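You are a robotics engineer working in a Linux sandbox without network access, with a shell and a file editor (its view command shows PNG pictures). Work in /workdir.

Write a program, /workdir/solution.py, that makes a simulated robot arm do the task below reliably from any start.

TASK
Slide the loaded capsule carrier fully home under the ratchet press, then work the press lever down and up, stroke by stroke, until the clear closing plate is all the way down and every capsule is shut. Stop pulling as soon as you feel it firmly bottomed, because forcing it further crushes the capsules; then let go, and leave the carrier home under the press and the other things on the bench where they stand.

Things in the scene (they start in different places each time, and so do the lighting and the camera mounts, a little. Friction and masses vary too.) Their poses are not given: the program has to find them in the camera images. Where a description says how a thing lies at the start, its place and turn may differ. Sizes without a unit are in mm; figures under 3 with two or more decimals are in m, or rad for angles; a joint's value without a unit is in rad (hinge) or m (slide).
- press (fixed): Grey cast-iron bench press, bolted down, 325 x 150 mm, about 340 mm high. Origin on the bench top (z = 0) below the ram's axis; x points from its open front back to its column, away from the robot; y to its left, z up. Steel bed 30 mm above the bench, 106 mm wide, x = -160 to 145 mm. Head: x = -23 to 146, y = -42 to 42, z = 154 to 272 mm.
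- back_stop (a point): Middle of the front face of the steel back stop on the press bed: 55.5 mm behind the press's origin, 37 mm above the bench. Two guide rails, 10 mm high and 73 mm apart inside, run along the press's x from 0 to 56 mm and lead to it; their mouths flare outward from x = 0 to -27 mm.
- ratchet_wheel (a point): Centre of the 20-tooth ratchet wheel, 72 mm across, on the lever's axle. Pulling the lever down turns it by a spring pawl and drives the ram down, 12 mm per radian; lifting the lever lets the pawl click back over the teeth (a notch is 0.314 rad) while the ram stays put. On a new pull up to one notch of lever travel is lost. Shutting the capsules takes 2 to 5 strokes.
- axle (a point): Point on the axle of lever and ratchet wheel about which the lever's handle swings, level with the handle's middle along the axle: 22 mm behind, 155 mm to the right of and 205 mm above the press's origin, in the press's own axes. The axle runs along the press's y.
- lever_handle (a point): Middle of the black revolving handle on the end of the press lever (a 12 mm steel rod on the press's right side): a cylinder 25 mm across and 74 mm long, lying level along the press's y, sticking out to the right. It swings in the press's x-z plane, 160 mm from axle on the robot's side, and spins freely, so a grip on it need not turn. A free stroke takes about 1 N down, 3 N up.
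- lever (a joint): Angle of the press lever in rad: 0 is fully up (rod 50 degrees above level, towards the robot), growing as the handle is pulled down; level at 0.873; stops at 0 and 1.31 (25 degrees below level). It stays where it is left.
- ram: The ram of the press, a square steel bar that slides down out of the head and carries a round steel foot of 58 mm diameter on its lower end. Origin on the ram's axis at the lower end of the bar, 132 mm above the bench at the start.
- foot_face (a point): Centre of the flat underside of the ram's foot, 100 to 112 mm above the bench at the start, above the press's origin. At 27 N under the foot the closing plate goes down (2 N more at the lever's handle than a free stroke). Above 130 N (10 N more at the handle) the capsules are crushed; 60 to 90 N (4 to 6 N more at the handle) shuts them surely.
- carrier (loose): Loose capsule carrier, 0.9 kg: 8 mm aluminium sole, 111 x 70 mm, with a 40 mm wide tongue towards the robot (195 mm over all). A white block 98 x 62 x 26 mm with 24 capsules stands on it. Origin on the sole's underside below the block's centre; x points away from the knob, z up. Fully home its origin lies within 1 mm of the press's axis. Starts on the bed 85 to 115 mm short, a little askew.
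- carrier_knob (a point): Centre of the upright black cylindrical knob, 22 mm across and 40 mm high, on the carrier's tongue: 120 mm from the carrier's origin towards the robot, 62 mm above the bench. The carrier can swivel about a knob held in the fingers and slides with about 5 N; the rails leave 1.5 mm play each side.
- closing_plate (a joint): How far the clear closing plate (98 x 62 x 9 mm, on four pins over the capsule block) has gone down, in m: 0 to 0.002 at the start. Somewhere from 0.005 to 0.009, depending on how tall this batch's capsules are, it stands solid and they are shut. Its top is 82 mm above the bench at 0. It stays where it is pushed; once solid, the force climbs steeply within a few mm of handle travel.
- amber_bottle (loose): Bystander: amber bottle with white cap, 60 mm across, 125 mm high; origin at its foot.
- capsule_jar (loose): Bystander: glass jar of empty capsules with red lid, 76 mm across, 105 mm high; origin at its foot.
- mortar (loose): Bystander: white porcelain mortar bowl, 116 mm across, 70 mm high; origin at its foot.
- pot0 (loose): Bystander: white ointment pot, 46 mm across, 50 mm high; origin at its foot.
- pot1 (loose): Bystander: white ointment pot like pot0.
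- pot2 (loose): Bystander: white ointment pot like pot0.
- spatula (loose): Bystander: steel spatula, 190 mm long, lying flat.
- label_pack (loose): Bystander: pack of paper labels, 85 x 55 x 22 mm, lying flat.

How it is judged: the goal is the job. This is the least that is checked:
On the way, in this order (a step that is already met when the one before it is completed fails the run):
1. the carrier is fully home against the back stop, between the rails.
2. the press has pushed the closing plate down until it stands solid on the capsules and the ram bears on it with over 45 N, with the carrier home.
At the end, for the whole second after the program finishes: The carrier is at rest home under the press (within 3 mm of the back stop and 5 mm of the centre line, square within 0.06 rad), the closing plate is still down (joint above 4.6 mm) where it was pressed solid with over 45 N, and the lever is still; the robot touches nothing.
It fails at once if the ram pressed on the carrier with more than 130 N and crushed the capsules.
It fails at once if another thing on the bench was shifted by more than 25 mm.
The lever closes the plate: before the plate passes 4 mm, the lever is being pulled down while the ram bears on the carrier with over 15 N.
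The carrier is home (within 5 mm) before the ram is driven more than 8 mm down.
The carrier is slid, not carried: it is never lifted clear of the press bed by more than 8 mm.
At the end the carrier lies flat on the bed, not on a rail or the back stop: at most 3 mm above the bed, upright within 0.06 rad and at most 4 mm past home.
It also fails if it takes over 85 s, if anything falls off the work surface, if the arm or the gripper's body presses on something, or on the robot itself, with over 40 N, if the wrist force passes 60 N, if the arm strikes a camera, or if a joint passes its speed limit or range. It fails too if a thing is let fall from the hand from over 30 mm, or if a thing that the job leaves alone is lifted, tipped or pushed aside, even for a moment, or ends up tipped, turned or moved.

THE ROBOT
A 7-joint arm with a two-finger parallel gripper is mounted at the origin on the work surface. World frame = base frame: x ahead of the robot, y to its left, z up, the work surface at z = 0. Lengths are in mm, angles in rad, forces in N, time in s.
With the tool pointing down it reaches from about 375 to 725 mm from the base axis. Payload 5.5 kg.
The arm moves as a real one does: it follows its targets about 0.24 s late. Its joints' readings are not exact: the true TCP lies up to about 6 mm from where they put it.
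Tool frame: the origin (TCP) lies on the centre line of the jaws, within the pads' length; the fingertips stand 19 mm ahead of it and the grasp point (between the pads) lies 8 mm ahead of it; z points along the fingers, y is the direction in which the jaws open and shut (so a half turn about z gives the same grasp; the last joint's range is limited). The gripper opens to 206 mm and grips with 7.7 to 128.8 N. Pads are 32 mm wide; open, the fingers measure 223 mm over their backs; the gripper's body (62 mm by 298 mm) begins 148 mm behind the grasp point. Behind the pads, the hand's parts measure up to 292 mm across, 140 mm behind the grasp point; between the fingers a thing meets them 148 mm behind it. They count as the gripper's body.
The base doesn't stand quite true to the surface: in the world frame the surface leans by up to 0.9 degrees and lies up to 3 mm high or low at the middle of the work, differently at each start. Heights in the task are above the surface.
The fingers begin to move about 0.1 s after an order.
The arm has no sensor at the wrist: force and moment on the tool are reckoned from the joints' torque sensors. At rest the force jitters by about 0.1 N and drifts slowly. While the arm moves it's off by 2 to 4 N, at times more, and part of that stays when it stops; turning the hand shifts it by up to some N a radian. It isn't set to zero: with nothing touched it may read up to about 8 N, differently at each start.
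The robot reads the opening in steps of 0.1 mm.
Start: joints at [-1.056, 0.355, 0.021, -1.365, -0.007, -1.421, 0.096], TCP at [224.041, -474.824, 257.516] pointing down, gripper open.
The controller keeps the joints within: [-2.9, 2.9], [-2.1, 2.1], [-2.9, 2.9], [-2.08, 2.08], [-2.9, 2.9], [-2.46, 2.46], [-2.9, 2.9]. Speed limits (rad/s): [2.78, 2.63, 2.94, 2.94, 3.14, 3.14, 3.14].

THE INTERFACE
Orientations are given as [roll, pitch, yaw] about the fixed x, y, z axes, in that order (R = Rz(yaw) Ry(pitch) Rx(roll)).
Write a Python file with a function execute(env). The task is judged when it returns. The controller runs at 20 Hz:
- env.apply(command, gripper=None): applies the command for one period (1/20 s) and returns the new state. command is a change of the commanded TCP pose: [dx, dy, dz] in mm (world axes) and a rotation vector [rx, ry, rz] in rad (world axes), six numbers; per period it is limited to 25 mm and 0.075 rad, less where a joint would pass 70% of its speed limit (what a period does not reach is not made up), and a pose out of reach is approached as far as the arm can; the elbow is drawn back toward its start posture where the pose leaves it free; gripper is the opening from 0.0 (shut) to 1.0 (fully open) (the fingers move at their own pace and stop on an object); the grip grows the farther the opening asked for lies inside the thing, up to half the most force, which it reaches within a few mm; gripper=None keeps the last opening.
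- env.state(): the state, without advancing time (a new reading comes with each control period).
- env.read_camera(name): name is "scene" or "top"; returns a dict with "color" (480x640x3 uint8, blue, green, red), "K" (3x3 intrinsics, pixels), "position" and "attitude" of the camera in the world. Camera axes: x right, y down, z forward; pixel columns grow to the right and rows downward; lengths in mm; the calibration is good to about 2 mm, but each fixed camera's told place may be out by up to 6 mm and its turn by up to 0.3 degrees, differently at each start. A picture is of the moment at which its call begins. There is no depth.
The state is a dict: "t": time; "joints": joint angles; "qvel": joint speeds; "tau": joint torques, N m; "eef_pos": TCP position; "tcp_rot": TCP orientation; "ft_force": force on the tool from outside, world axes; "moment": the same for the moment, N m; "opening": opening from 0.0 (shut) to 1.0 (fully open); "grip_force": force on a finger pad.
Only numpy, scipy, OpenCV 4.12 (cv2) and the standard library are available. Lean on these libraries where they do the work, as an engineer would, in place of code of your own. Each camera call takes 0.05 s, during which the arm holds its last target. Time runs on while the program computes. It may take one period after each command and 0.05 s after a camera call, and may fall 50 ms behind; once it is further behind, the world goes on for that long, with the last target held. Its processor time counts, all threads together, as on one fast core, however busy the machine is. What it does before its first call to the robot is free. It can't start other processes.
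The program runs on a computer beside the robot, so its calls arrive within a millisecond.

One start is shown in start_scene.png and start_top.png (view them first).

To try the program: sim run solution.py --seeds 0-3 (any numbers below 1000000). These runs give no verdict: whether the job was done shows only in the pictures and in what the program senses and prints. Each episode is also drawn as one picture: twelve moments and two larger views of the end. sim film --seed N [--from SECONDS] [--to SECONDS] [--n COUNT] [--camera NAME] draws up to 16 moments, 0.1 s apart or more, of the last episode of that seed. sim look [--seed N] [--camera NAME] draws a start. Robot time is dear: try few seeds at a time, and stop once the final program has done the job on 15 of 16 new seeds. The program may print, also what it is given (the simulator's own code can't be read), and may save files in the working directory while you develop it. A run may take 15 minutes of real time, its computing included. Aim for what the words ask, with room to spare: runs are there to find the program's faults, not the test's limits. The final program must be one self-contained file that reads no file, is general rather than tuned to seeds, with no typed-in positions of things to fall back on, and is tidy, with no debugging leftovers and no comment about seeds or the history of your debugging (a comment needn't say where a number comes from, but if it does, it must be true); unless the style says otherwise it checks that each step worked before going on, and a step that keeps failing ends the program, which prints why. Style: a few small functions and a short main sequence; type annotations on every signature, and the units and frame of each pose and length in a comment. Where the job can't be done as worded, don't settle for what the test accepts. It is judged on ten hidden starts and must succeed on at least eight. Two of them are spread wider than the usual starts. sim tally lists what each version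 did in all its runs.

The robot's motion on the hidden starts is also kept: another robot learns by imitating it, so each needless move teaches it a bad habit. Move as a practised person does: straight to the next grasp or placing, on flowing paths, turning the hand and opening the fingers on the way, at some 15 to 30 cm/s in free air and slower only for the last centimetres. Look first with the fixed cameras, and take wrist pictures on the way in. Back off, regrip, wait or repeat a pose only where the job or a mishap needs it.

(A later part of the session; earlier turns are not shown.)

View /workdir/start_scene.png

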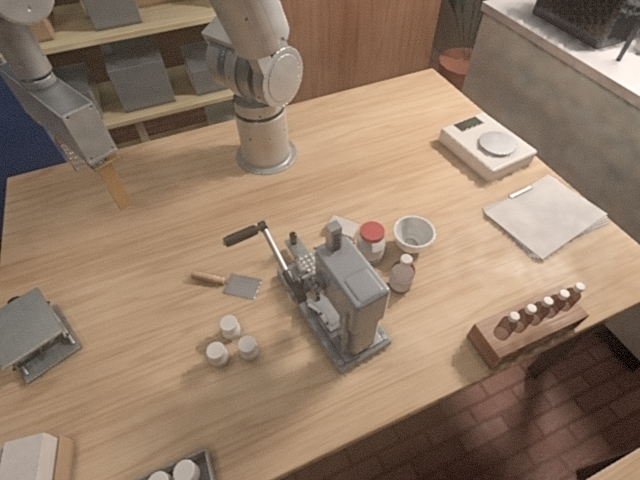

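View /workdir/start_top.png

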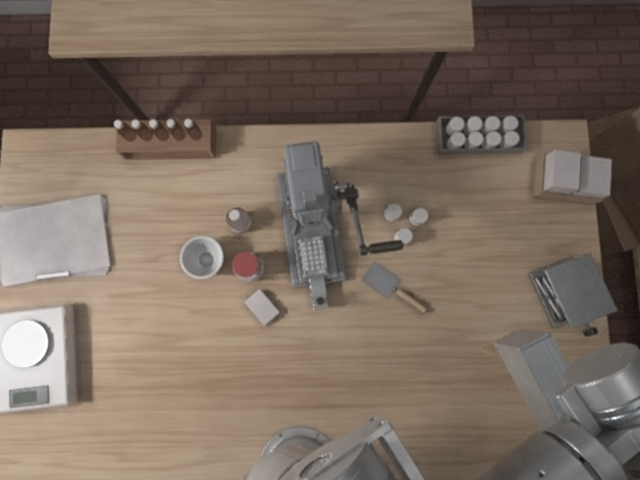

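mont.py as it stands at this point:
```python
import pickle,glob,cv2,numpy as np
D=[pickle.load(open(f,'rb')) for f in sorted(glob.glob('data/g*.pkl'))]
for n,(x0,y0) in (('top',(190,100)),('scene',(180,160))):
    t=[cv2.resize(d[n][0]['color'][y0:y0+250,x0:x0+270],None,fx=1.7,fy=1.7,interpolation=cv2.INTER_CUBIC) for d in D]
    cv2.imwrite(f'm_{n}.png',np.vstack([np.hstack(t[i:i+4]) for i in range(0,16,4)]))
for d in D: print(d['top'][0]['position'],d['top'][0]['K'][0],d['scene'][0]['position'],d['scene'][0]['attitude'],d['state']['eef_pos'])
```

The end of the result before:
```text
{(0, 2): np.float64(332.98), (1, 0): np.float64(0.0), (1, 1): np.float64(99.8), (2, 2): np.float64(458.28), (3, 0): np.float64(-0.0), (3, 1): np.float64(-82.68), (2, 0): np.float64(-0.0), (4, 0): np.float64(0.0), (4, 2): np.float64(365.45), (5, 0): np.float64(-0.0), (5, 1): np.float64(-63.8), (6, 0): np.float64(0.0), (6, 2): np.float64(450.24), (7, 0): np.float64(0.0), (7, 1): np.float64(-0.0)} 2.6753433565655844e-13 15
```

```bash
cd /workdir; cat > vis.py <<'E'
import numpy as np, cv2
from dataclasses import dataclass
from scipy.ndimage import map_coordinates
from scipy.optimize import least_squares
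from scipy.spatial.transform import Rotation
Array=np.ndarray
BASE=np.array([[-170.,-75,0],[155,75,18]])
HEAD=np.array([[-23.,-42,154],[146,42,272]])
AXLE=np.array([22.,-155,205]); LEVER=160.; LEVEL=.873
class View:
    def __init__(s,shot):
        im=shot['color'].astype(np.float32)
        s.wood=cv2.GaussianBlur((im[...,2]-im[...,0])/(im[...,2]+im[...,0]+10),(0,0),.8)
        s.light=np.log(cv2.GaussianBlur(im.mean(2),(0,0),.6)+20)
        s.K=shot['K'];s.pos=np.array(shot['position']);s.R=Rotation.from_euler('xyz',shot['attitude']).as_matrix();s.shift=np.zeros(2)
    def px(s,P):
        c=(P-s.pos)@(s.R@s.K.T); return c[...,:2]/c[...,2:]+s.shift
def at(im,uv): return map_coordinates(im,[uv[...,1],uv[...,0]],order=1,mode='nearest')
def world(pose,P): return P@Rotation.from_euler('z',pose[3]).as_matrix().T+pose[:3]
def corners(b): return np.array([[b[i,0],b[j,1],b[k,2]] for i in (0,1) for j in (0,1) for k in (0,1)])
def coarse(v):
    pts=[];nrm=[]
    for b in (BASE,HEAD):
        for u in np.linspace(.05,.95,5):
            x,y,_=b[0]+u*(b[1]-b[0]);z=b[1,2]
            pts+=[[x,b[0,1],z],[x,b[1,1],z],[b[0,0],y,z],[b[1,0],y,z]];nrm+=[[0,-1,0],[0,1,0],[-1,0,0],[1,0,0]]
    pts=np.array(pts);nrm=np.array(nrm)
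    im=cv2.GaussianBlur(np.clip(v.wood,.03,.15),(0,0),2)
    G=np.stack(np.meshgrid(np.arange(400,900,12.),np.arange(-350,350,12.),[0]),-1).reshape(-1,1,3)
    best=(-9,None)
    for yaw in np.arange(-.7,.71,.07):
        p=np.array([0,0,0,yaw])
        f=lambda P:cv2.remap(im,v.px(G+world(p,P)).astype(np.float32),None,cv2.INTER_LINEAR).mean(1)
        sc=f(pts+14*nrm)-2*f(pts-14*nrm);i=sc.argmax()
        if sc[i]>best[0]: best=(sc[i],np.r_[G[i,0],yaw])
    return best
def edges(v,pose,reach,boxes):
    out=[]
    for bi,b in enumerate(boxes):
        C=corners(b);uv=v.px(world(pose,C));h=cv2.convexHull(uv.astype(np.float32),returnPoints=False).ravel()
        for i,j in zip(h,np.roll(h,-1)):
            d=uv[j]-uv[i];L=np.linalg.norm(d);n=np.array([d[1],-d[0]])/L
            if n@(uv[i]-uv.mean(0))<0:n=-n
            u=np.arange(4,L-4,2)[:,None]/L
            if not len(u): continue
            P=C[i]+u*(C[j]-C[i]);q=v.px(world(pose,P))
            off=np.arange(-reach,reach+.1,.25);S=q[:,None]+off[:,None]*n
            gr=at(v.wood,S+1.5*n)-at(v.wood,S-1.5*n);k=gr.argmax(1)
            ok=(gr.max(1)>.05)&(k>0)&(k<len(off)-1)
            for a in np.flatnonzero(ok): out.append(np.r_[P[a],S[a,k[a]],n,bi,i,j,u[a]])
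    return np.array(out)
def refine(views,pose,boxes=(BASE,HEAD)):
    x=np.r_[pose,np.zeros(4)]
    for reach in (8,4,2.5):
        E=[edges(v,x[:4],reach,boxes) for v in views]
        def res(x):
            for v,s in zip(views,x[4:].reshape(2,2)): v.shift=s
            return np.concatenate([((v.px(world(x[:4],e[:,:3]))-e[:,3:5])*e[:,5:7]).sum(1) for v,e in zip(views,E)]+[x[4:]*.3,[x[2]*.3]])
        r=least_squares(res,x,loss='soft_l1',f_scale=.5,x_scale=[1,1,1,.01,1,1,1,1]);x=r.x;res(x)
    return x,E,r.fun
E
cat > tv.py <<'E'
import pickle,glob,time
from vis import *
D=[pickle.load(open(f,'rb')) for f in sorted(glob.glob('data/g*.pkl'))]
V=[[View(d['top'][0]),View(d['scene'][0])] for d in D]
boxes=[BASE.copy(),HEAD.copy()]
X=[]
for v in V:
    t=time.time();sc,p=coarse(v[0]);X.append(p);print(sc,p,time.time()-t)
for it in range(4):
    EE=[]
    for i,v in enumerate(V):
        for w in v:w.shift=np.zeros(2)
        x,E,f=refine(v,X[i][:4],boxes);X[i]=x;EE.append(E)
        if it==3:print(x.round(3),[len(e) for e in E],np.median(abs(f)).round(2))
    def mk(b): return [np.array([[b[0],-b[1],b[7]],[b[2],b[1],b[3]]]),np.array([[-23,-b[4],154],[b[5],b[4],b[6]]])]
    def res(y):
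        b=y[:8];C=np.array([corners(k) for k in mk(b)]);o=[(b[5:7]-[145,271])*30,b[7:]*3]
        for v,E,x in zip(V,EE,y[8:].reshape(-1,8)):
            for w,e,s in zip(v,E,x[4:].reshape(2,2)):
                w.shift=s;bi,i,j=e[:,7:10].astype(int).T;P=C[bi,i]+e[:,10:]*(C[bi,j]-C[bi,i])
                o.append(((w.px(world(x[:4],P))-e[:,3:5])*e[:,5:7]).sum(1))
            o+=[x[4:]*.3,x[2:3]*.3]
        return np.concatenate(o)
    r=least_squares(res,np.r_[-170,75,155,18,42,146,272,0,np.ravel(X)],loss='soft_l1',f_scale=.5,max_nfev=15);print(r.x[:8].round(1));boxes=mk(r.x[:8]);X=list(r.x[8:].reshape(-1,8))
pickle.dump((X,boxes),open('X.pkl','wb'))
T=[]
for i in (0,1,7,15):
  for w,d,E in zip(V[i],(D[i]['top'][0],D[i]['scene'][0]),EE[i]):
    c=w.px(world(X[i],np.array([-30,-30,130.]))).astype(int)-110;im=cv2.resize(d['color'][c[1]:c[1]+220,c[0]:c[0]+220],None,fx=2.2,fy=2.2,interpolation=cv2.INTER_CUBIC)
    f=lambda uv:tuple(((uv-c+.5)*2.2-.5).round().astype(int))
    for b in boxes:
        C=w.px(world(X[i],corners(b)))
        for a in range(8):
            for k in (1,2,4):
                if not a&k: cv2.line(im,f(C[a]),f(C[a|k]),(0,255,0),1)
    for e in E: cv2.circle(im,f(e[3:5]),1,(0,0,255),-1)
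    T.append(im)
cv2.imwrite('z.png',np.vstack([np.hstack(T[::2]),np.hstack(T[1::2])]))
E
python3 tv.py
```

View /workdir/z.png

```text
0.023661196 [ 6.88e+02  4.60e+01  0.00e+00 -2.10e-01] 0.18159723281860352
0.024223499 [6.76e+02 4.60e+01 0.00e+00 1.40e-01] 0.2683830261230469
0.027701251 [ 6.76e+02 -2.00e+00  0.00e+00 -1.40e-01] 0.2862560749053955
0.01564157 [ 6.52000000e+02 -6.20000000e+01  0.00000000e+00  6.66133815e-16] 0.27368927001953125
0.023020454 [ 6.76e+02 -1.40e+01  0.00e+00 -2.10e-01] 0.25911402702331543
0.013090931 [ 6.4e+02  9.4e+01  0.0e+00 -7.0e-02] 0.25241827964782715
0.027282737 [ 6.64e+02  1.06e+02  0.00e+00 -1.40e-01] 0.24966764450073242
0.023680404 [ 6.28e+02  4.60e+01  0.00e+00 -7.00e-02] 0.277850866317749
0.028178155 [6.28e+02 8.20e+01 0.00e+00 1.40e-01] 0.2774631977081299
0.028176539 [ 6.4e+02 -2.0e+00  0.0e+00  1.4e-01] 0.24259161949157715
0.023581862 [ 6.88e+02 -1.40e+01  0.00e+00 -1.40e-01] 0.24107098579406738
0.027265094 [ 6.52e+02  5.80e+01  0.00e+00 -2.10e-01] 0.2644047737121582
0.02010157 [ 6.64e+02  1.42e+02  0.00e+00 -1.40e-01] 0.2779233455657959
0.020107493 [ 6.64e+02  8.20e+01  0.00e+00 -7.00e-02] 0.26158976554870605
0.023880482 [ 6.4e+02 -1.1e+02  0.0e+00  1.4e-01] 0.2610626220703125
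0.017552115 [ 6.64e+02  1.54e+02  0.00e+00 -2.10e-01] 0.26786184310913086
[-1.723e+02  7.540e+01  1.539e+02  1.560e+01  4.130e+01  1.450e+02
  2.710e+02  1.000e-01]
[-173.3   75.4  152.8   16.6   41.   145.   271.     0.5]
[-173.3   75.4  152.8   17.    40.7  145.   271.     0.6]
[ 6.69215e+02 -8.08600e+00 -5.80900e+00 -2.05000e-01 -3.77500e+00
 -5.88000e+00 -2.35000e-01 -1.27100e+00] [35, 54] 0.3
[ 6.80033e+02  3.79730e+01 -3.05180e+01  1.75000e-01 -3.10500e+00
 -2.01500e+00  2.74500e+00 -3.36300e+00] [149, 132] 0.37
[ 6.5863e+02  4.3260e+00 -1.5973e+01 -1.6600e-01  7.2200e-01 -8.7050e+00
  3.6080e+00  7.5000e-01] [163, 129] 0.39
[ 6.2608e+02 -5.7292e+01 -1.1234e+01  3.5000e-02  3.8500e+00 -2.2400e-01
  1.5590e+00  7.6870e+00] [100, 133] 0.27
[ 6.85828e+02 -5.54600e+00 -1.89380e+01 -1.74000e-01  5.25500e+00
 -1.26100e+00 -7.63300e+00 -4.00100e+00] [161, 128] 0.27
[ 6.37374e+02  1.24243e+02 -2.73820e+01 -8.70000e-02  1.59210e+01
 -3.15200e+00 -1.42980e+01  2.22000e-01] [54, 40] 0.28
[ 6.49657e+02  9.54950e+01 -1.20220e+01 -1.05000e-01 -3.58000e+00
 -6.89500e+00  8.07500e+00 -2.20600e+00] [131, 80] 0.39
[ 6.18016e+02  4.94510e+01 -1.69980e+01 -4.30000e-02  1.00000e-01
 -5.14300e+00  3.76900e+00  8.08000e-01] [155, 104] 0.27
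[ 6.33407e+02  9.87010e+01 -2.74800e+01  1.13000e-01  5.24700e+00
 -1.51300e+00 -2.35300e+00 -2.09800e+00] [171, 115] 0.26
[ 6.32173e+02  4.76400e+00 -1.89510e+01  1.09000e-01  2.18300e+00
 -6.53900e+00 -1.08100e+00 -2.44600e+00] [148, 127] 0.31
[ 6.92082e+02 -2.02500e+00 -2.68940e+01 -1.45000e-01  1.67200e+00
 -5.42000e-01  4.20000e-01 -5.12900e+00] [162, 122] 0.27
[ 6.4119e+02  7.4978e+01 -2.7670e+01 -1.8900e-01  6.0000e+00 -5.4530e+00
 -4.9550e+00  2.0830e+00] [140, 121] 0.33
[ 6.39093e+02  1.51889e+02 -6.22200e+00 -1.30000e-01  2.90000e+00
 -1.15000e-01 -8.75000e-01  9.93600e+00] [86, 116] 0.24
[ 6.53979e+02 -6.98500e+00  6.38200e+00 -2.81000e-01  2.20740e+01
  1.46390e+01 -2.97900e+01 -1.81400e+00] [19, 33] 0.84
[ 6.30386e+02 -1.03690e+02 -1.41830e+01  1.51000e-01  3.16600e+00
 -5.71100e+00 -1.71300e+00  2.44900e+00] [166, 114] 0.22
[ 6.46408e+02  1.50770e+02 -2.32360e+01 -1.80000e-01 -2.51600e+00
 -8.11100e+00  5.96600e+00  5.12000e-01] [121, 121] 0.34
[-171.3   74.8  152.8   22.1   40.3  145.   271.     8.6]
```

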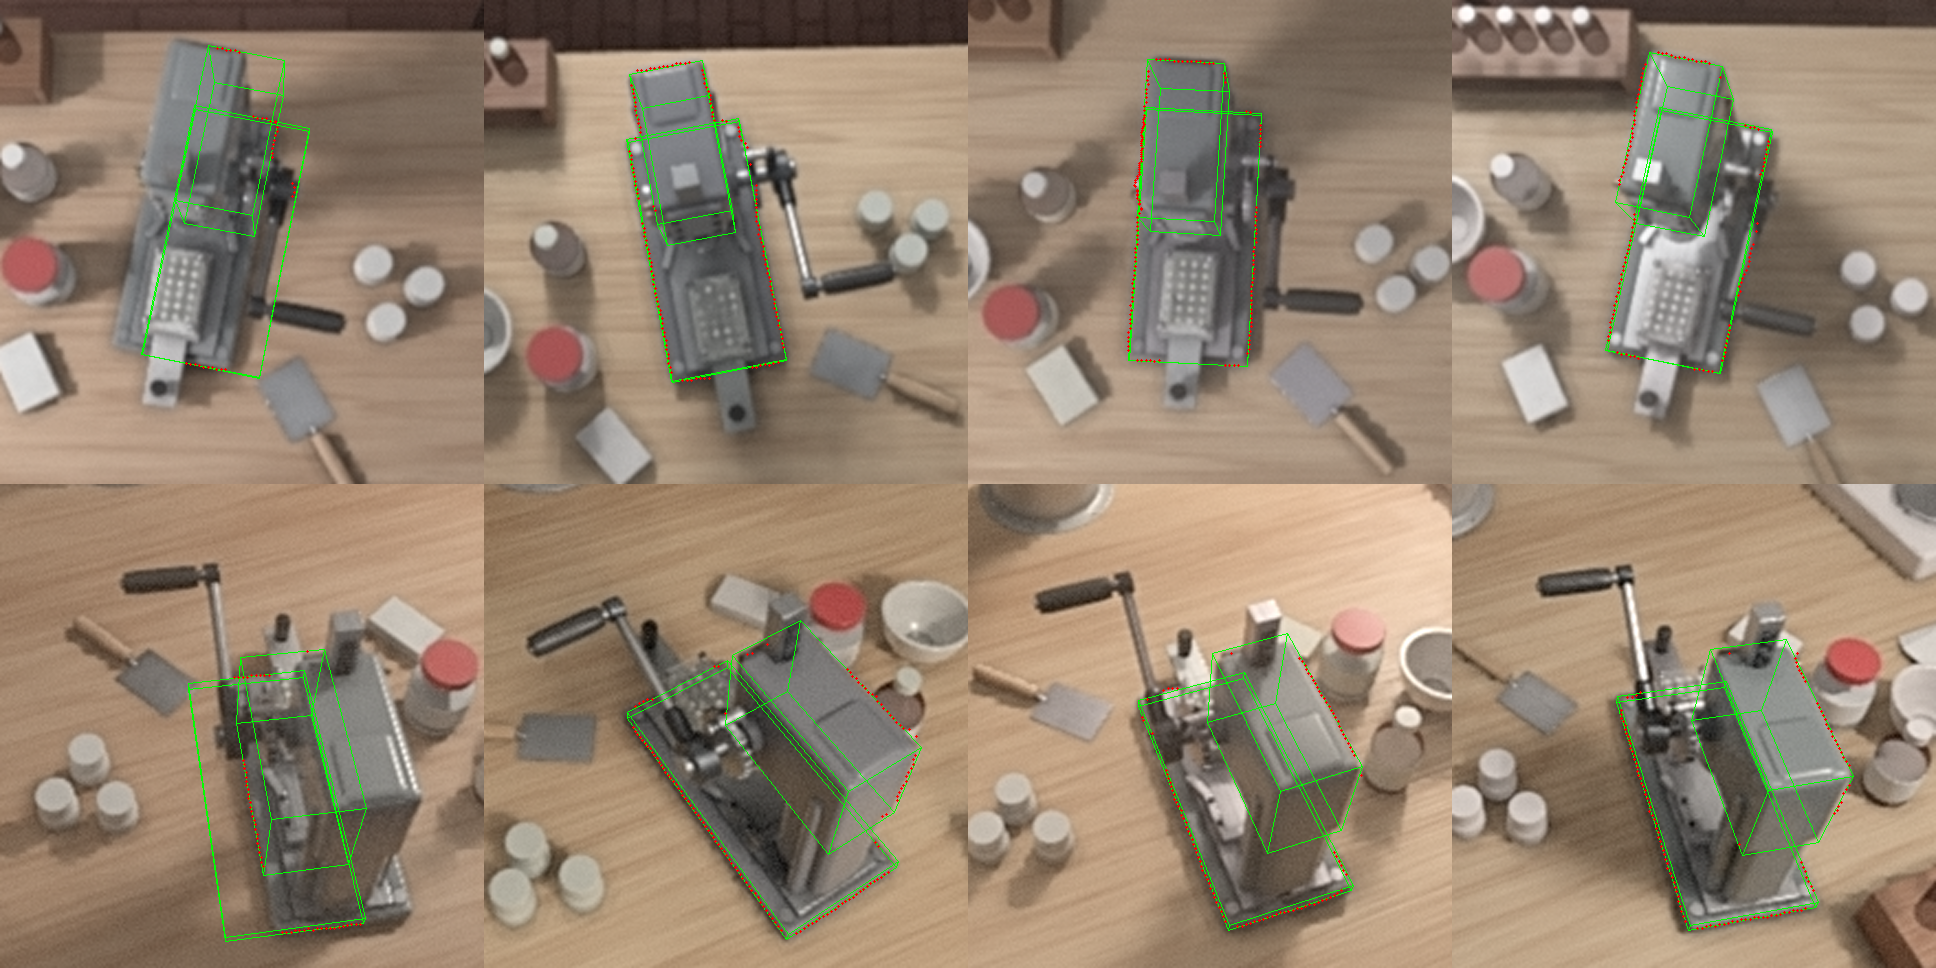

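```bash
cd /workdir; python3 - <<'E'
s=open('vis.py').read()
s=s.replace("def world(pose,P): return P@Rotation.from_euler('z',pose[3]).as_matrix().T+pose[:3]","def world(pose,P): return P@Rotation.from_euler('xyz',pose[3:6]).as_matrix().T+pose[:3]")
s=s.replace("p=np.array([0,0,0,yaw])","p=np.array([0,0,0,0,0,yaw])").replace("np.r_[G[i,0],yaw]","np.r_[G[i,0],0,0,yaw]")
s=s[:s.index('def refine')]+'''
PRI=np.array([1e4,1e4,2.,.007,.007,10,1.6,1.6,1.6,1.6])
def rob(e): return .6*e/(1+(e/.7)**2)**.35
def refine(views,pose,boxes=(BASE,HEAD)):
    x=np.r_[pose,np.zeros(4)]
    for reach in (8,4,2.5):
        E=[edges(v,x[:6],reach,boxes) for v in views]
        def res(x):
            for v,s in zip(views,x[6:].reshape(2,2)): v.shift=s
            return np.concatenate([rob(((v.px(world(x[:6],e[:,:3]))-e[:,3:5])*e[:,5:7]).sum(1)) for v,e in zip(views,E)]+[x/PRI])
        r=least_squares(res,x,x_scale='jac',ftol=1e-4);x=r.x;res(x)
    return x,E,r.fun
'''
open('vis.py','w').write(s)
s=open('tv.py').read()
s=s.replace("X[i][:4]","X[i][:6]").replace("reshape(-1,8)","reshape(-1,10)").replace("x[4:].reshape","x[6:].reshape").replace("o.append(((w.px(world(x[:4],P))-e[:,3:5])*e[:,5:7]).sum(1))","o.append(rob(((w.px(world(x,P))-e[:,3:5])*e[:,5:7]).sum(1)))").replace("[x[4:]*.3,x[2:3]*.3]","[x/PRI]").replace("loss='soft_l1',f_scale=.5,","x_scale='jac',").replace(";print(sc,p,time.time()-t)","")
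s="import numpy as np;np.set_printoptions(suppress=True,linewidth=200)\n"+s
open('tv.py','w').write(s)
E
python3 tv.py
```

View /workdir/z.png

```text
[-166.1   74.   153.7   19.5   39.2  145.   271.     0.2]
[-165.7   74.   153.3   18.6   38.4  145.   271.     0.2]
[-165.6   74.1  153.2   18.3   38.3  145.   271.     0.2]
[681.945  42.377   0.595   0.003   0.005  -0.198  -0.223  -1.934  -0.391  -1.718] [145, 120] 0.17
[680.396  41.23   -0.736  -0.     -0.002   0.172  -0.867   1.754  -0.106   1.621] [150, 112] 0.17
[669.753   5.698   0.36    0.005   0.002  -0.164   0.888  -1.664   0.709  -1.016] [152, 123] 0.23
[646.649 -64.239  -0.481  -0.     -0.003   0.033   0.976  -0.173   0.721   0.36 ] [143, 129] 0.2
[679.594 -20.557   0.933  -0.01    0.     -0.17   -0.028  -0.482  -1.393  -0.776] [160, 125] 0.15
[635.151  98.089  -0.96    0.007  -0.     -0.09   -0.287  -0.917   0.323   0.012] [136, 125] 0.17
[656.703 109.081  -0.689   0.008   0.002  -0.108   1.124  -1.413   1.418  -1.057] [127, 121] 0.22
[625.721  50.28   -0.458   0.001   0.002  -0.043   0.613   0.357   1.06    0.644] [154, 101] 0.24
[632.329  84.728  -1.019  -0.005  -0.002   0.114   1.108   0.934   0.978   1.166] [169, 112] 0.25
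[635.481  -1.623   0.453   0.002   0.006   0.109   0.34   -2.15   -0.152  -1.536] [144, 125] 0.16
[686.449  -4.439  -0.388   0.002   0.     -0.145   0.927   0.674   1.216   0.275] [147, 116] 0.15
[646.914  56.365  -1.039  -0.004  -0.005  -0.183  -0.411   0.056  -0.404   1.443] [140, 116] 0.23
[659.358 139.477  -0.758  -0.007  -0.002  -0.128  -0.665   0.316  -0.673   1.635] [121, 118] 0.15
[655.767  85.503   0.323  -0.001   0.005  -0.096  -0.994  -2.227  -1.362  -1.097] [126, 112] 0.16
[ 638.637 -111.615    0.43    -0.003    0.001    0.15     0.194   -0.193   -0.103    0.247] [163, 113] 0.14
[658.674 155.247  -0.479   0.003   0.001  -0.186  -0.196  -0.351   0.406   0.231] [124, 114] 0.15
[-165.7   74.1  153.3   18.    38.3  145.   271.     0.2]
```

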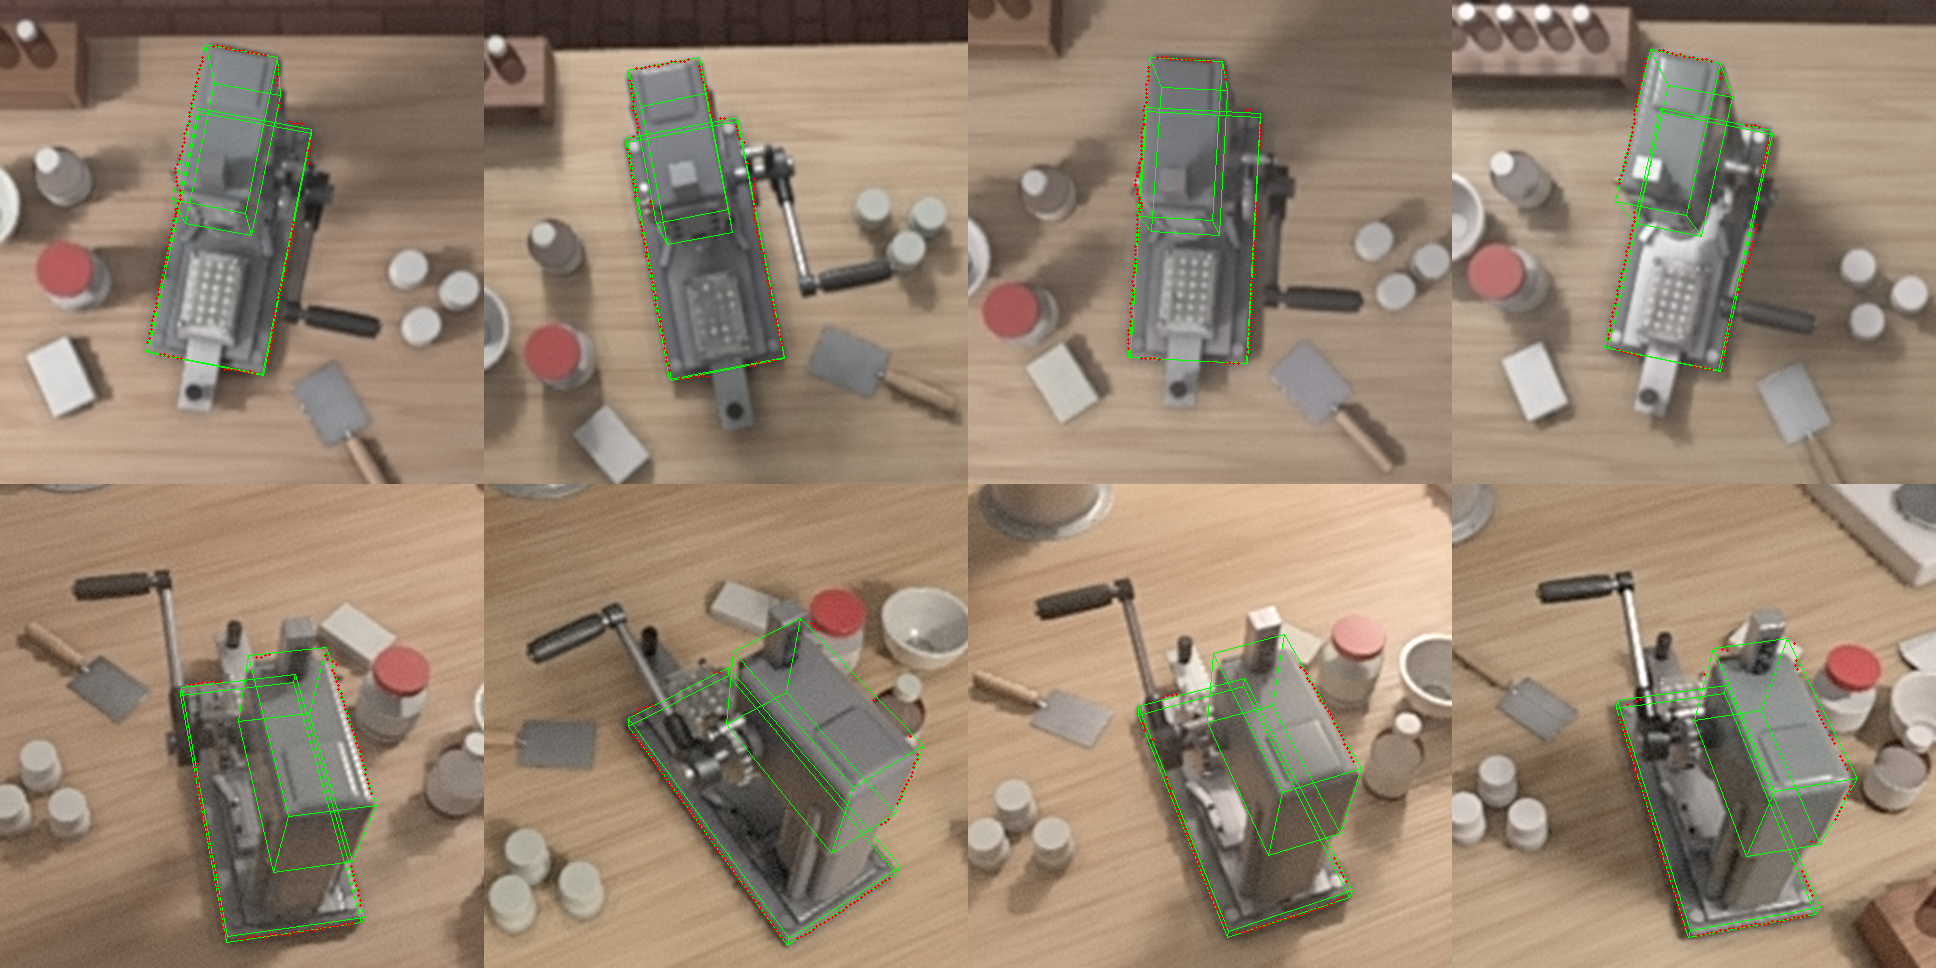

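```bash
cd /workdir; sed -i 's/^BASE=.*/BASE=np.array([[-167.,-74,0],[152,74,18]])/; s/^HEAD=.*/HEAD=np.array([[-21.,-38.5,154],[143.5,38.5,271]])/' vis.py
cat >> vis.py <<'E'
def handle(a): 
    a=np.asarray(a);return AXLE+LEVER*np.stack([-np.cos(LEVEL-a),0*a,np.sin(LEVEL-a)],-1)
def bar_score(v,pose,C):
    P=world(pose,C[:,None]+np.outer(np.linspace(-25,25,11),[0,1,0]))
    n=np.cross(P-v.pos,P[:,-1:]-P[:,:1]);n/=np.linalg.norm(n,axis=-1,keepdims=True)
    f=lambda r:at(v.light,v.px(P+r*n)).mean(1)
    return (f(15)+f(-15)-f(8)-f(-8))/2
def knob_score(v,pose,C):
    a=np.arange(12)*np.pi/6;ring=np.c_[np.cos(a),np.sin(a),0*a]
    f=lambda r:at(v.light,v.px(world(pose,C[:,None]+r*ring)))
    o=np.sort(f(15),1)
    return (o.mean(1)+o[:,:6].mean(1))/2-(f(8).mean(1)+f(3).mean(1))/2
E
cat > tv2.py <<'E'
import numpy as np;np.set_printoptions(suppress=True,linewidth=200)
import pickle,glob,time
from vis import *
D=[pickle.load(open(f,'rb')) for f in sorted(glob.glob('data/g*.pkl'))]
T=[]
for d in D:
    v=[View(d['top'][0]),View(d['scene'][0])]
    x,E,f=refine(v,coarse(v[0])[1])
    A=np.arange(-.1,1.35,.004);s=[bar_score(w,x,handle(A)) for w in v]
    a=A[(s[0]+.3*s[1]).argmax()]
    off=np.arange(-15,15,.25);rad=(handle(a)-AXLE)/160
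    s2=bar_score(v[1],x,handle(a)+off[:,None]*rad)
    G=np.stack(np.meshgrid(np.arange(-270,-170,1.),np.arange(-45,45,1.),[72]),-1).reshape(-1,3)
    k=knob_score(v[0],x,G);K=G[k.argmax()]
    print('lever',a.round(3),A[s[0].argmax()].round(3),s[0].max().round(2),'rad',off[s2.argmax()],s2.max().round(2),'knob',K,k.max().round(2),world(x,K).round(),np.hypot(*world(x,K)[:2]).round())
    g=np.stack(np.meshgrid(np.arange(200,-30,-.5),np.arange(55,-55,-.5),[72],indexing='ij'),-1)[:,:,0]+K*[1,1,0]
    im=cv2.remap(d['top'][0]['color'],v[0].px(world(x,g)).astype(np.float32),None,cv2.INTER_CUBIC)
    cv2.circle(im,(110,400),22,(0,255,0));cv2.rectangle(im,(48,62),(172,258),(0,255,0));T.append(im)
cv2.imwrite('z.png',np.vstack([np.hstack(T[:8]),np.hstack(T[8:16])]))
E
python3 tv2.py
```

View /workdir/z.png

```text
lever 0.356 0.356 0.8 rad -0.75 0.72 knob [-208.   -2.   72.] 0.64 [479.  81.  74.] 486.0
lever 0.388 0.384 0.62 rad -6.25 0.65 knob [-224.   -1.   72.] 0.56 [461.   2.  71.] 461.0
lever 0.612 0.588 0.73 rad -4.0 1.1 knob [-214.    9.   72.] 0.45 [461.  49.  73.] 464.0
lever 0.568 0.568 0.82 rad -2.75 0.9 knob [-229.    3.   72.] 0.52 [419. -69.  71.] 424.0
lever 0.424 0.42 0.73 rad -4.25 0.71 knob [-213.    2.   72.] 0.58 [471.  18.  73.] 472.0
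lever 0.288 0.284 0.34 rad -3.25 0.79 knob [-230.    5.   72.] 0.51 [408. 123.  71.] 426.0
lever 0.172 0.172 0.79 rad 1.5 0.83 knob [-222.   -4.   72.] 0.57 [437. 128.  72.] 455.0
lever 0.18 0.18 0.63 rad -0.25 0.81 knob [-202.    3.   72.] 0.46 [425.  62.  72.] 430.0
lever 1.28 0.6 0.79 rad -4.0 0.0 knob [-207.   -1.   72.] 0.54 [428.  61.  71.] 432.0
lever 0.232 0.228 0.36 rad -3.25 0.86 knob [-211.   -3.   72.] 0.47 [428. -28.  74.] 429.0
lever 0.52 0.512 0.64 rad -5.5 0.69 knob [-217.  -13.   72.] 0.45 [471.  14.  72.] 471.0
lever 0.004 0.004 0.68 rad -2.0 1.05 knob [-227.   10.   72.] 0.51 [426. 107.  70.] 440.0
lever 0.3 0.304 0.28 rad 0.5 0.67 knob [-222.    1.   72.] 0.55 [441. 169.  71.] 472.0
lever 0.428 0.416 0.49 rad -5.0 0.91 knob [-229.   11.   72.] 0.43 [430. 118.  74.] 446.0
lever 0.14 0.14 0.4 rad 0.5 0.62 knob [-214.   -2.   72.] 0.44 [ 429. -145.   73.] 453.0
lever 0.44 0.296 0.26 rad 1.25 0.86 knob [-217.   -5.   72.] 0.45 [446. 190.  72.] 485.0
```

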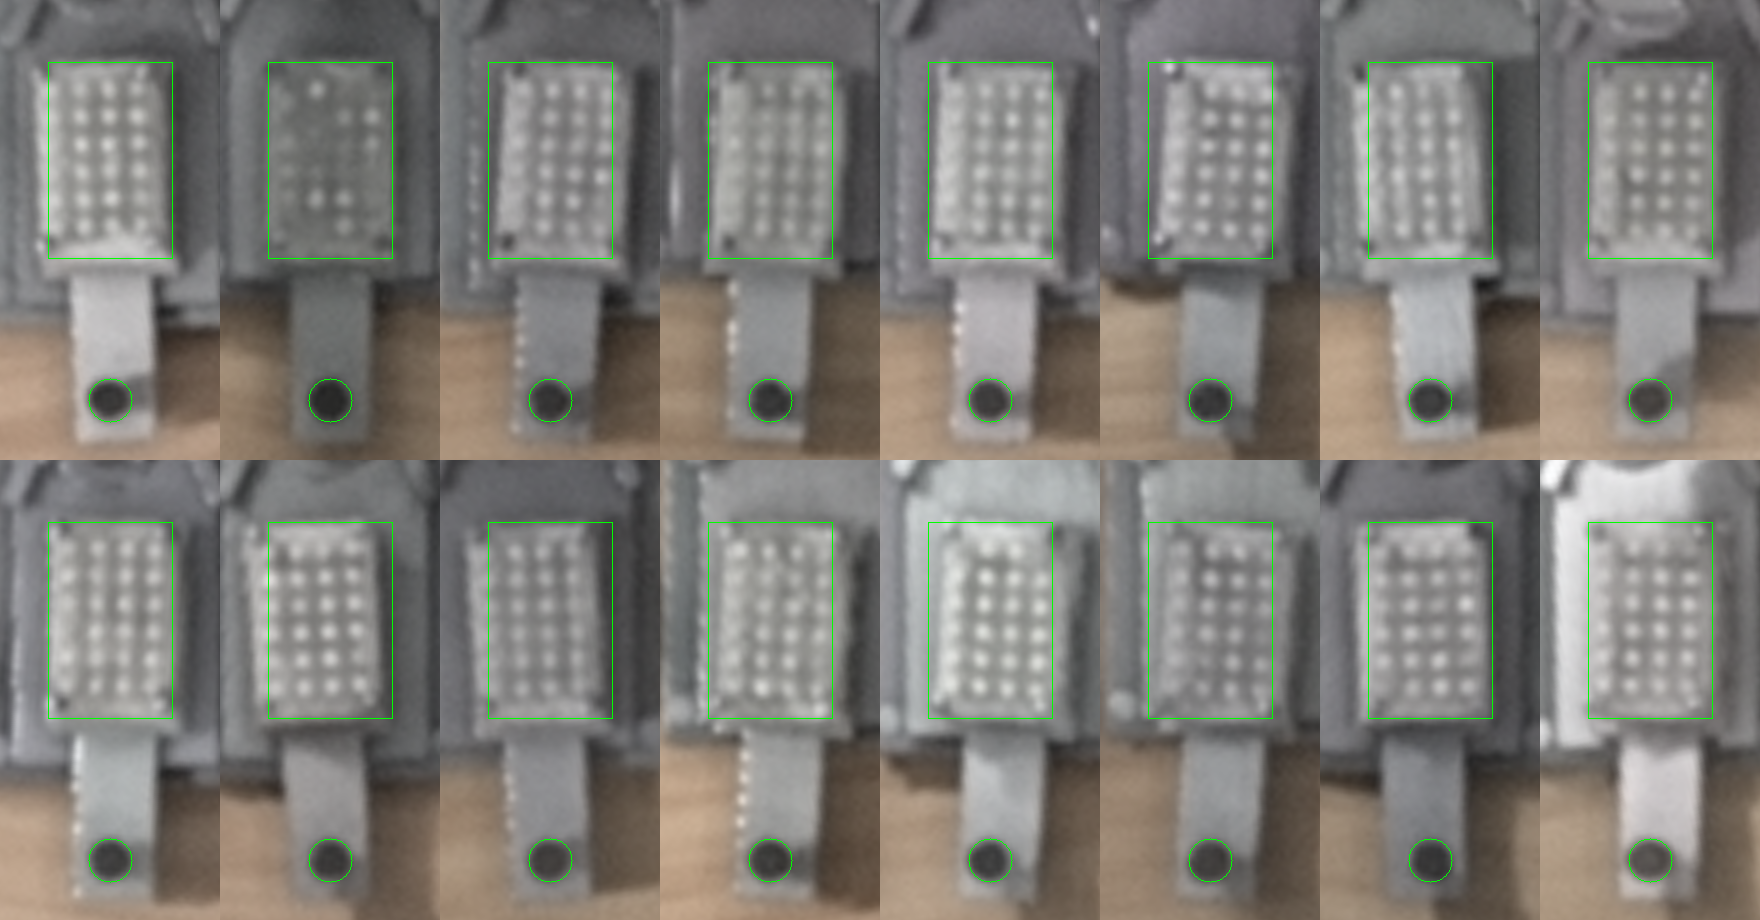

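```bash
cd /workdir; sed -i 's/^BASE=.*/BASE=np.array([[-170.,-74,0],[149,74,18]])/; s/^HEAD=.*/HEAD=np.array([[-23.,-38.5,154],[140.5,38.5,271]])/' vis.py
sed -i 's/s\[0\]+.3\*s\[1\]/s[0]+s[1]/' tv2.py; python3 tv2.py
cat > e1.txt <<'E'
import pickle,os
from scipy.interpolate import BSpline
DT=.05
def rot(p): return Rotation.from_euler('xyz',[np.pi,-p[4],p[3]])
class Arm:
    def __init__(s,env):
        s.env=env;s.s=env.state();s.log=[];s.tag=''
        s.p=np.r_[s.s['eef_pos'],s.s['tcp_rot'][2],0];s.R=Rotation.from_euler('xyz',s.s['tcp_rot'])
    def step(s,p,g=None,**k):
        R=rot(p);s.s=s.env.apply(np.r_[p[:3]-s.p[:3],(R*s.R.inv()).as_rotvec()],None if g is None else g/206);s.p=p.copy();s.R=R
        s.log.append(dict(s.s,cp=p.copy(),tag=s.tag,**k))
    def hold(s,n,g=None):
        F=[]
        for i in range(n): s.step(s.p,g);F.append(s.s['ft_force'])
        return np.mean(F[-3:],0)
    def sweep(s,pts,g,speed=260):
        C=np.array([s.p]+pts);k=min(3,len(C)-1)
        P=BSpline(np.r_[[0]*k,np.linspace(0,1,len(C)-k+1),[1]*k],C,k)(np.linspace(0,1,200))
        L=np.r_[0,np.cumsum(np.linalg.norm(np.diff(P,axis=0)*[1,1,1,220,220],axis=1))]
        d=0;v=0
        while d<L[-1]:
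            v=min(speed,v+600*DT,np.sqrt(2*350*(L[-1]-d))+1);d+=v*DT
            s.step(np.array([np.interp(d,L,c) for c in P.T]),g)
def tcp(point,yaw,tilt):
    p=np.r_[point,yaw,tilt];p[:3]-=rot(p).apply([0,0,8]);return p
def reach(p): return np.linalg.norm(p[:3]-rot(p).apply([0,0,450])-[0,0,333])
def db(f,b): return np.sign(f)*max(abs(f)-b,0)
def execute(env):
    arm=Arm(env);info={}
    try: run(env,arm,info)
    finally: pickle.dump((arm.log,info),open('/workdir/logs/l%03d.pkl'%len(os.listdir('/workdir/logs')),'wb'))
def run(env,arm,info):
    v=[View(env.read_camera(n)) for n in ('top','scene')]
    x=refine(v,coarse(v[0])[1])[0][:6]
    A=np.arange(0,.9,.004);a0=A[sum(bar_score(w,x,handle(A)) for w in v).argmax()]
    G=np.stack(np.meshgrid(np.arange(-270,-170,1.),np.arange(-45,45,1.),[72]),-1).reshape(-1,3)
    K=G[knob_score(v[0],x,G).argmax()]*[1,1,0]+[0,0,68]
    Rp=Rotation.from_euler('xyz',x[3:]).as_matrix();info.update(x=x,a0=a0,K=K,Rp=Rp)
    yaw=x[5]-.7
    tilt=max([0]+[t for t in np.arange(0,.181,.01) if reach(tcp(world(x,K),yaw,t))>437]);print(x,a0,K,tilt,env.state()['t'])
    g=tcp(world(x,K),yaw,tilt);arm.tag='toknob'
    arm.sweep([g+[-40,-150,190,0,-tilt],g+[-10,0,150,0,0],g],60)
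    arm.tag='close';f0=arm.hold(6);arm.hold(10,21)
    arm.tag='slide';trav=-120-K[0];d=0;sp=0;off=np.zeros(3)
    while d<trav+20:
        f=(arm.s['ft_force']-f0)@Rp
        if f[0]<-16:break
        sp=min(sp+10,70,max(12,np.sqrt(2*100*max(trav-8-d,0))));d+=sp*DT
        off+=np.array([0,db(f[1],2),db(f[2],2)])*1.0*DT
        arm.step(tcp(world(x,K+[d,-K[1]*min(1,d/40),0]+off),yaw,tilt+(.18-tilt)*min(1,d/trav)),d=d)
    print('slide',trav,d,off,f)
    arm.hold(10);info['home']=[env.read_camera(n) for n in ('top','scene')]
    arm.tag='open';arm.hold(5,55)
    H=tcp(world(x,handle(a0))-[0,0,2],x[5]-np.pi/2,0);p=arm.p;top=H[2]+75
    up=-rot(p).apply([0,0,1]);arm.tag='tohandle'
    w1=p+np.r_[up*150,0,0];w2=np.r_[w1[:2],top,(yaw+H[3])/2,.05]
    arm.sweep([w1,w2,H+[0,0,90,0,0],H+[0,0,45,0,0],H],65)
    arm.tag='close2';f0=arm.hold(6);info['f0']=f0
    info['hand']=[env.read_camera(n) for n in ('top','scene')]
    for i in range(20):
        f=(arm.s['ft_force']-f0)@Rp
        arm.step(arm.p+np.r_[Rp[:,0]*db(f[0],1.5)*1.5*DT,0,0],max(20,45-3*i))
    c=arm.p[:3]-Rp@handle(a0);a=a0;off=np.zeros(3);info['c']=c.copy()
    for n in range(8):
        goal=1.2 if n%2==0 else .12;sp=0;arm.tag=f's{n}';sg=np.sign(goal-a)
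        while (goal-a)*sg>0:
            am=a-sg*sp*.24/160
            f=(arm.s['ft_force']-f0)@Rp;rad=(handle(am)-AXLE)/160;tan=np.array([-rad[2],0,rad[0]])
            ft=-f@tan
            if n%2==0 and n>0 and ft>7:
                print('bottom',n,a,ft);arm.step(np.r_[c+off+Rp@handle(am),H[3:]]);arm.hold(10);arm.hold(10,65);arm.sweep([arm.p+[0,0,80,0,0]],65);return
            off+=Rp@(rad*db(f@rad,1.5)+[0,db(f[1],2),0])*1.0*DT
            sp=min(sp+10,(60 if n==0 else 25) if sg>0 else 100,np.sqrt(2*200*160*abs(goal-a))+1);a+=sg*sp*DT/160
            arm.step(np.r_[c+off+Rp@handle(a),H[3:]],a=a,off=off.copy())
E
mkdir -p logs; cat vis.py e1.txt > exp.py; sim run exp.py --seeds 3
```

```text
lever 0.38 0.384 0.8 rad 2.25 0.72 knob [-211.   -2.   72.] 0.64 [479.  81.  74.] 486.0
lever 0.428 0.42 0.62 rad -2.0 0.67 knob [-227.   -1.   72.] 0.56 [461.   2.  71.] 461.0
lever 0.632 0.636 0.73 rad 0.25 1.1 knob [-217.    9.   72.] 0.45 [461.  49.  73.] 464.0
lever 0.584 0.616 0.82 rad 0.75 0.9 knob [-232.    3.   72.] 0.53 [419. -69.  71.] 424.0
lever 0.46 0.46 0.73 rad -0.25 0.71 knob [-216.    2.   72.] 0.58 [471.  18.  73.] 472.0
lever 0.316 0.312 0.34 rad -0.25 0.79 knob [-233.    5.   72.] 0.51 [408. 123.  71.] 426.0
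lever 0.192 0.196 0.79 rad 3.75 0.83 knob [-225.   -4.   72.] 0.57 [437. 128.  72.] 455.0
lever 0.208 0.208 0.63 rad 2.25 0.81 knob [-205.    3.   72.] 0.46 [426.  62.  72.] 430.0
lever 0.68 0.66 0.8 rad -0.25 0.76 knob [-210.   -1.   72.] 0.54 [428.  60.  71.] 432.0
lever 0.256 0.256 0.36 rad -0.75 0.85 knob [-214.   -3.   72.] 0.47 [428. -28.  74.] 429.0
lever 0.564 0.556 0.64 rad -0.25 0.69 knob [-220.  -13.   72.] 0.45 [471.  14.  72.] 471.0
lever 0.024 0.024 0.68 rad -0.5 1.05 knob [-230.   10.   72.] 0.51 [427. 108.  70.] 440.0
lever 0.184 0.332 0.28 rad 0.75 0.67 knob [-225.    1.   72.] 0.55 [441. 169.  71.] 472.0
lever 0.472 0.456 0.49 rad -0.75 0.92 knob [-232.   11.   72.] 0.43 [431. 119.  74.] 447.0
lever 0.164 0.164 0.4 rad 2.5 0.62 knob [-217.   -2.   72.] 0.44 [ 429. -145.   73.] 453.0
lever 0.348 0.328 0.26 rad -1.0 0.86 knob [-220.   -5.   72.] 0.45 [446. 190.  72.] 485.0
seed 3: ran (38.73 s, 0.33 s of it while the program computed)
  peaks (forces smoothed over 0.04 s; joint_speed as a share of its limit): {'wrist_N': 36.63, 'joint_speed': 0.26}
  printed:
    [ 6.50742766e+02 -6.40789792e+01 -6.61058027e-01 -2.63611267e-04
     -2.23625663e-03  3.32835817e-02] 0.584 [-232.    3.   68.] 0.07 0.425
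    slide 112.0 112.65206017784294 [0.         0.0224103  2.52356072] [-16.43308877   3.43317821  23.35975102]
    bottom 6 0.45582442610164337 7.395391884664382
seed 3 drawn, picture: /workdir/pics/film_18_3.png
1 run
```

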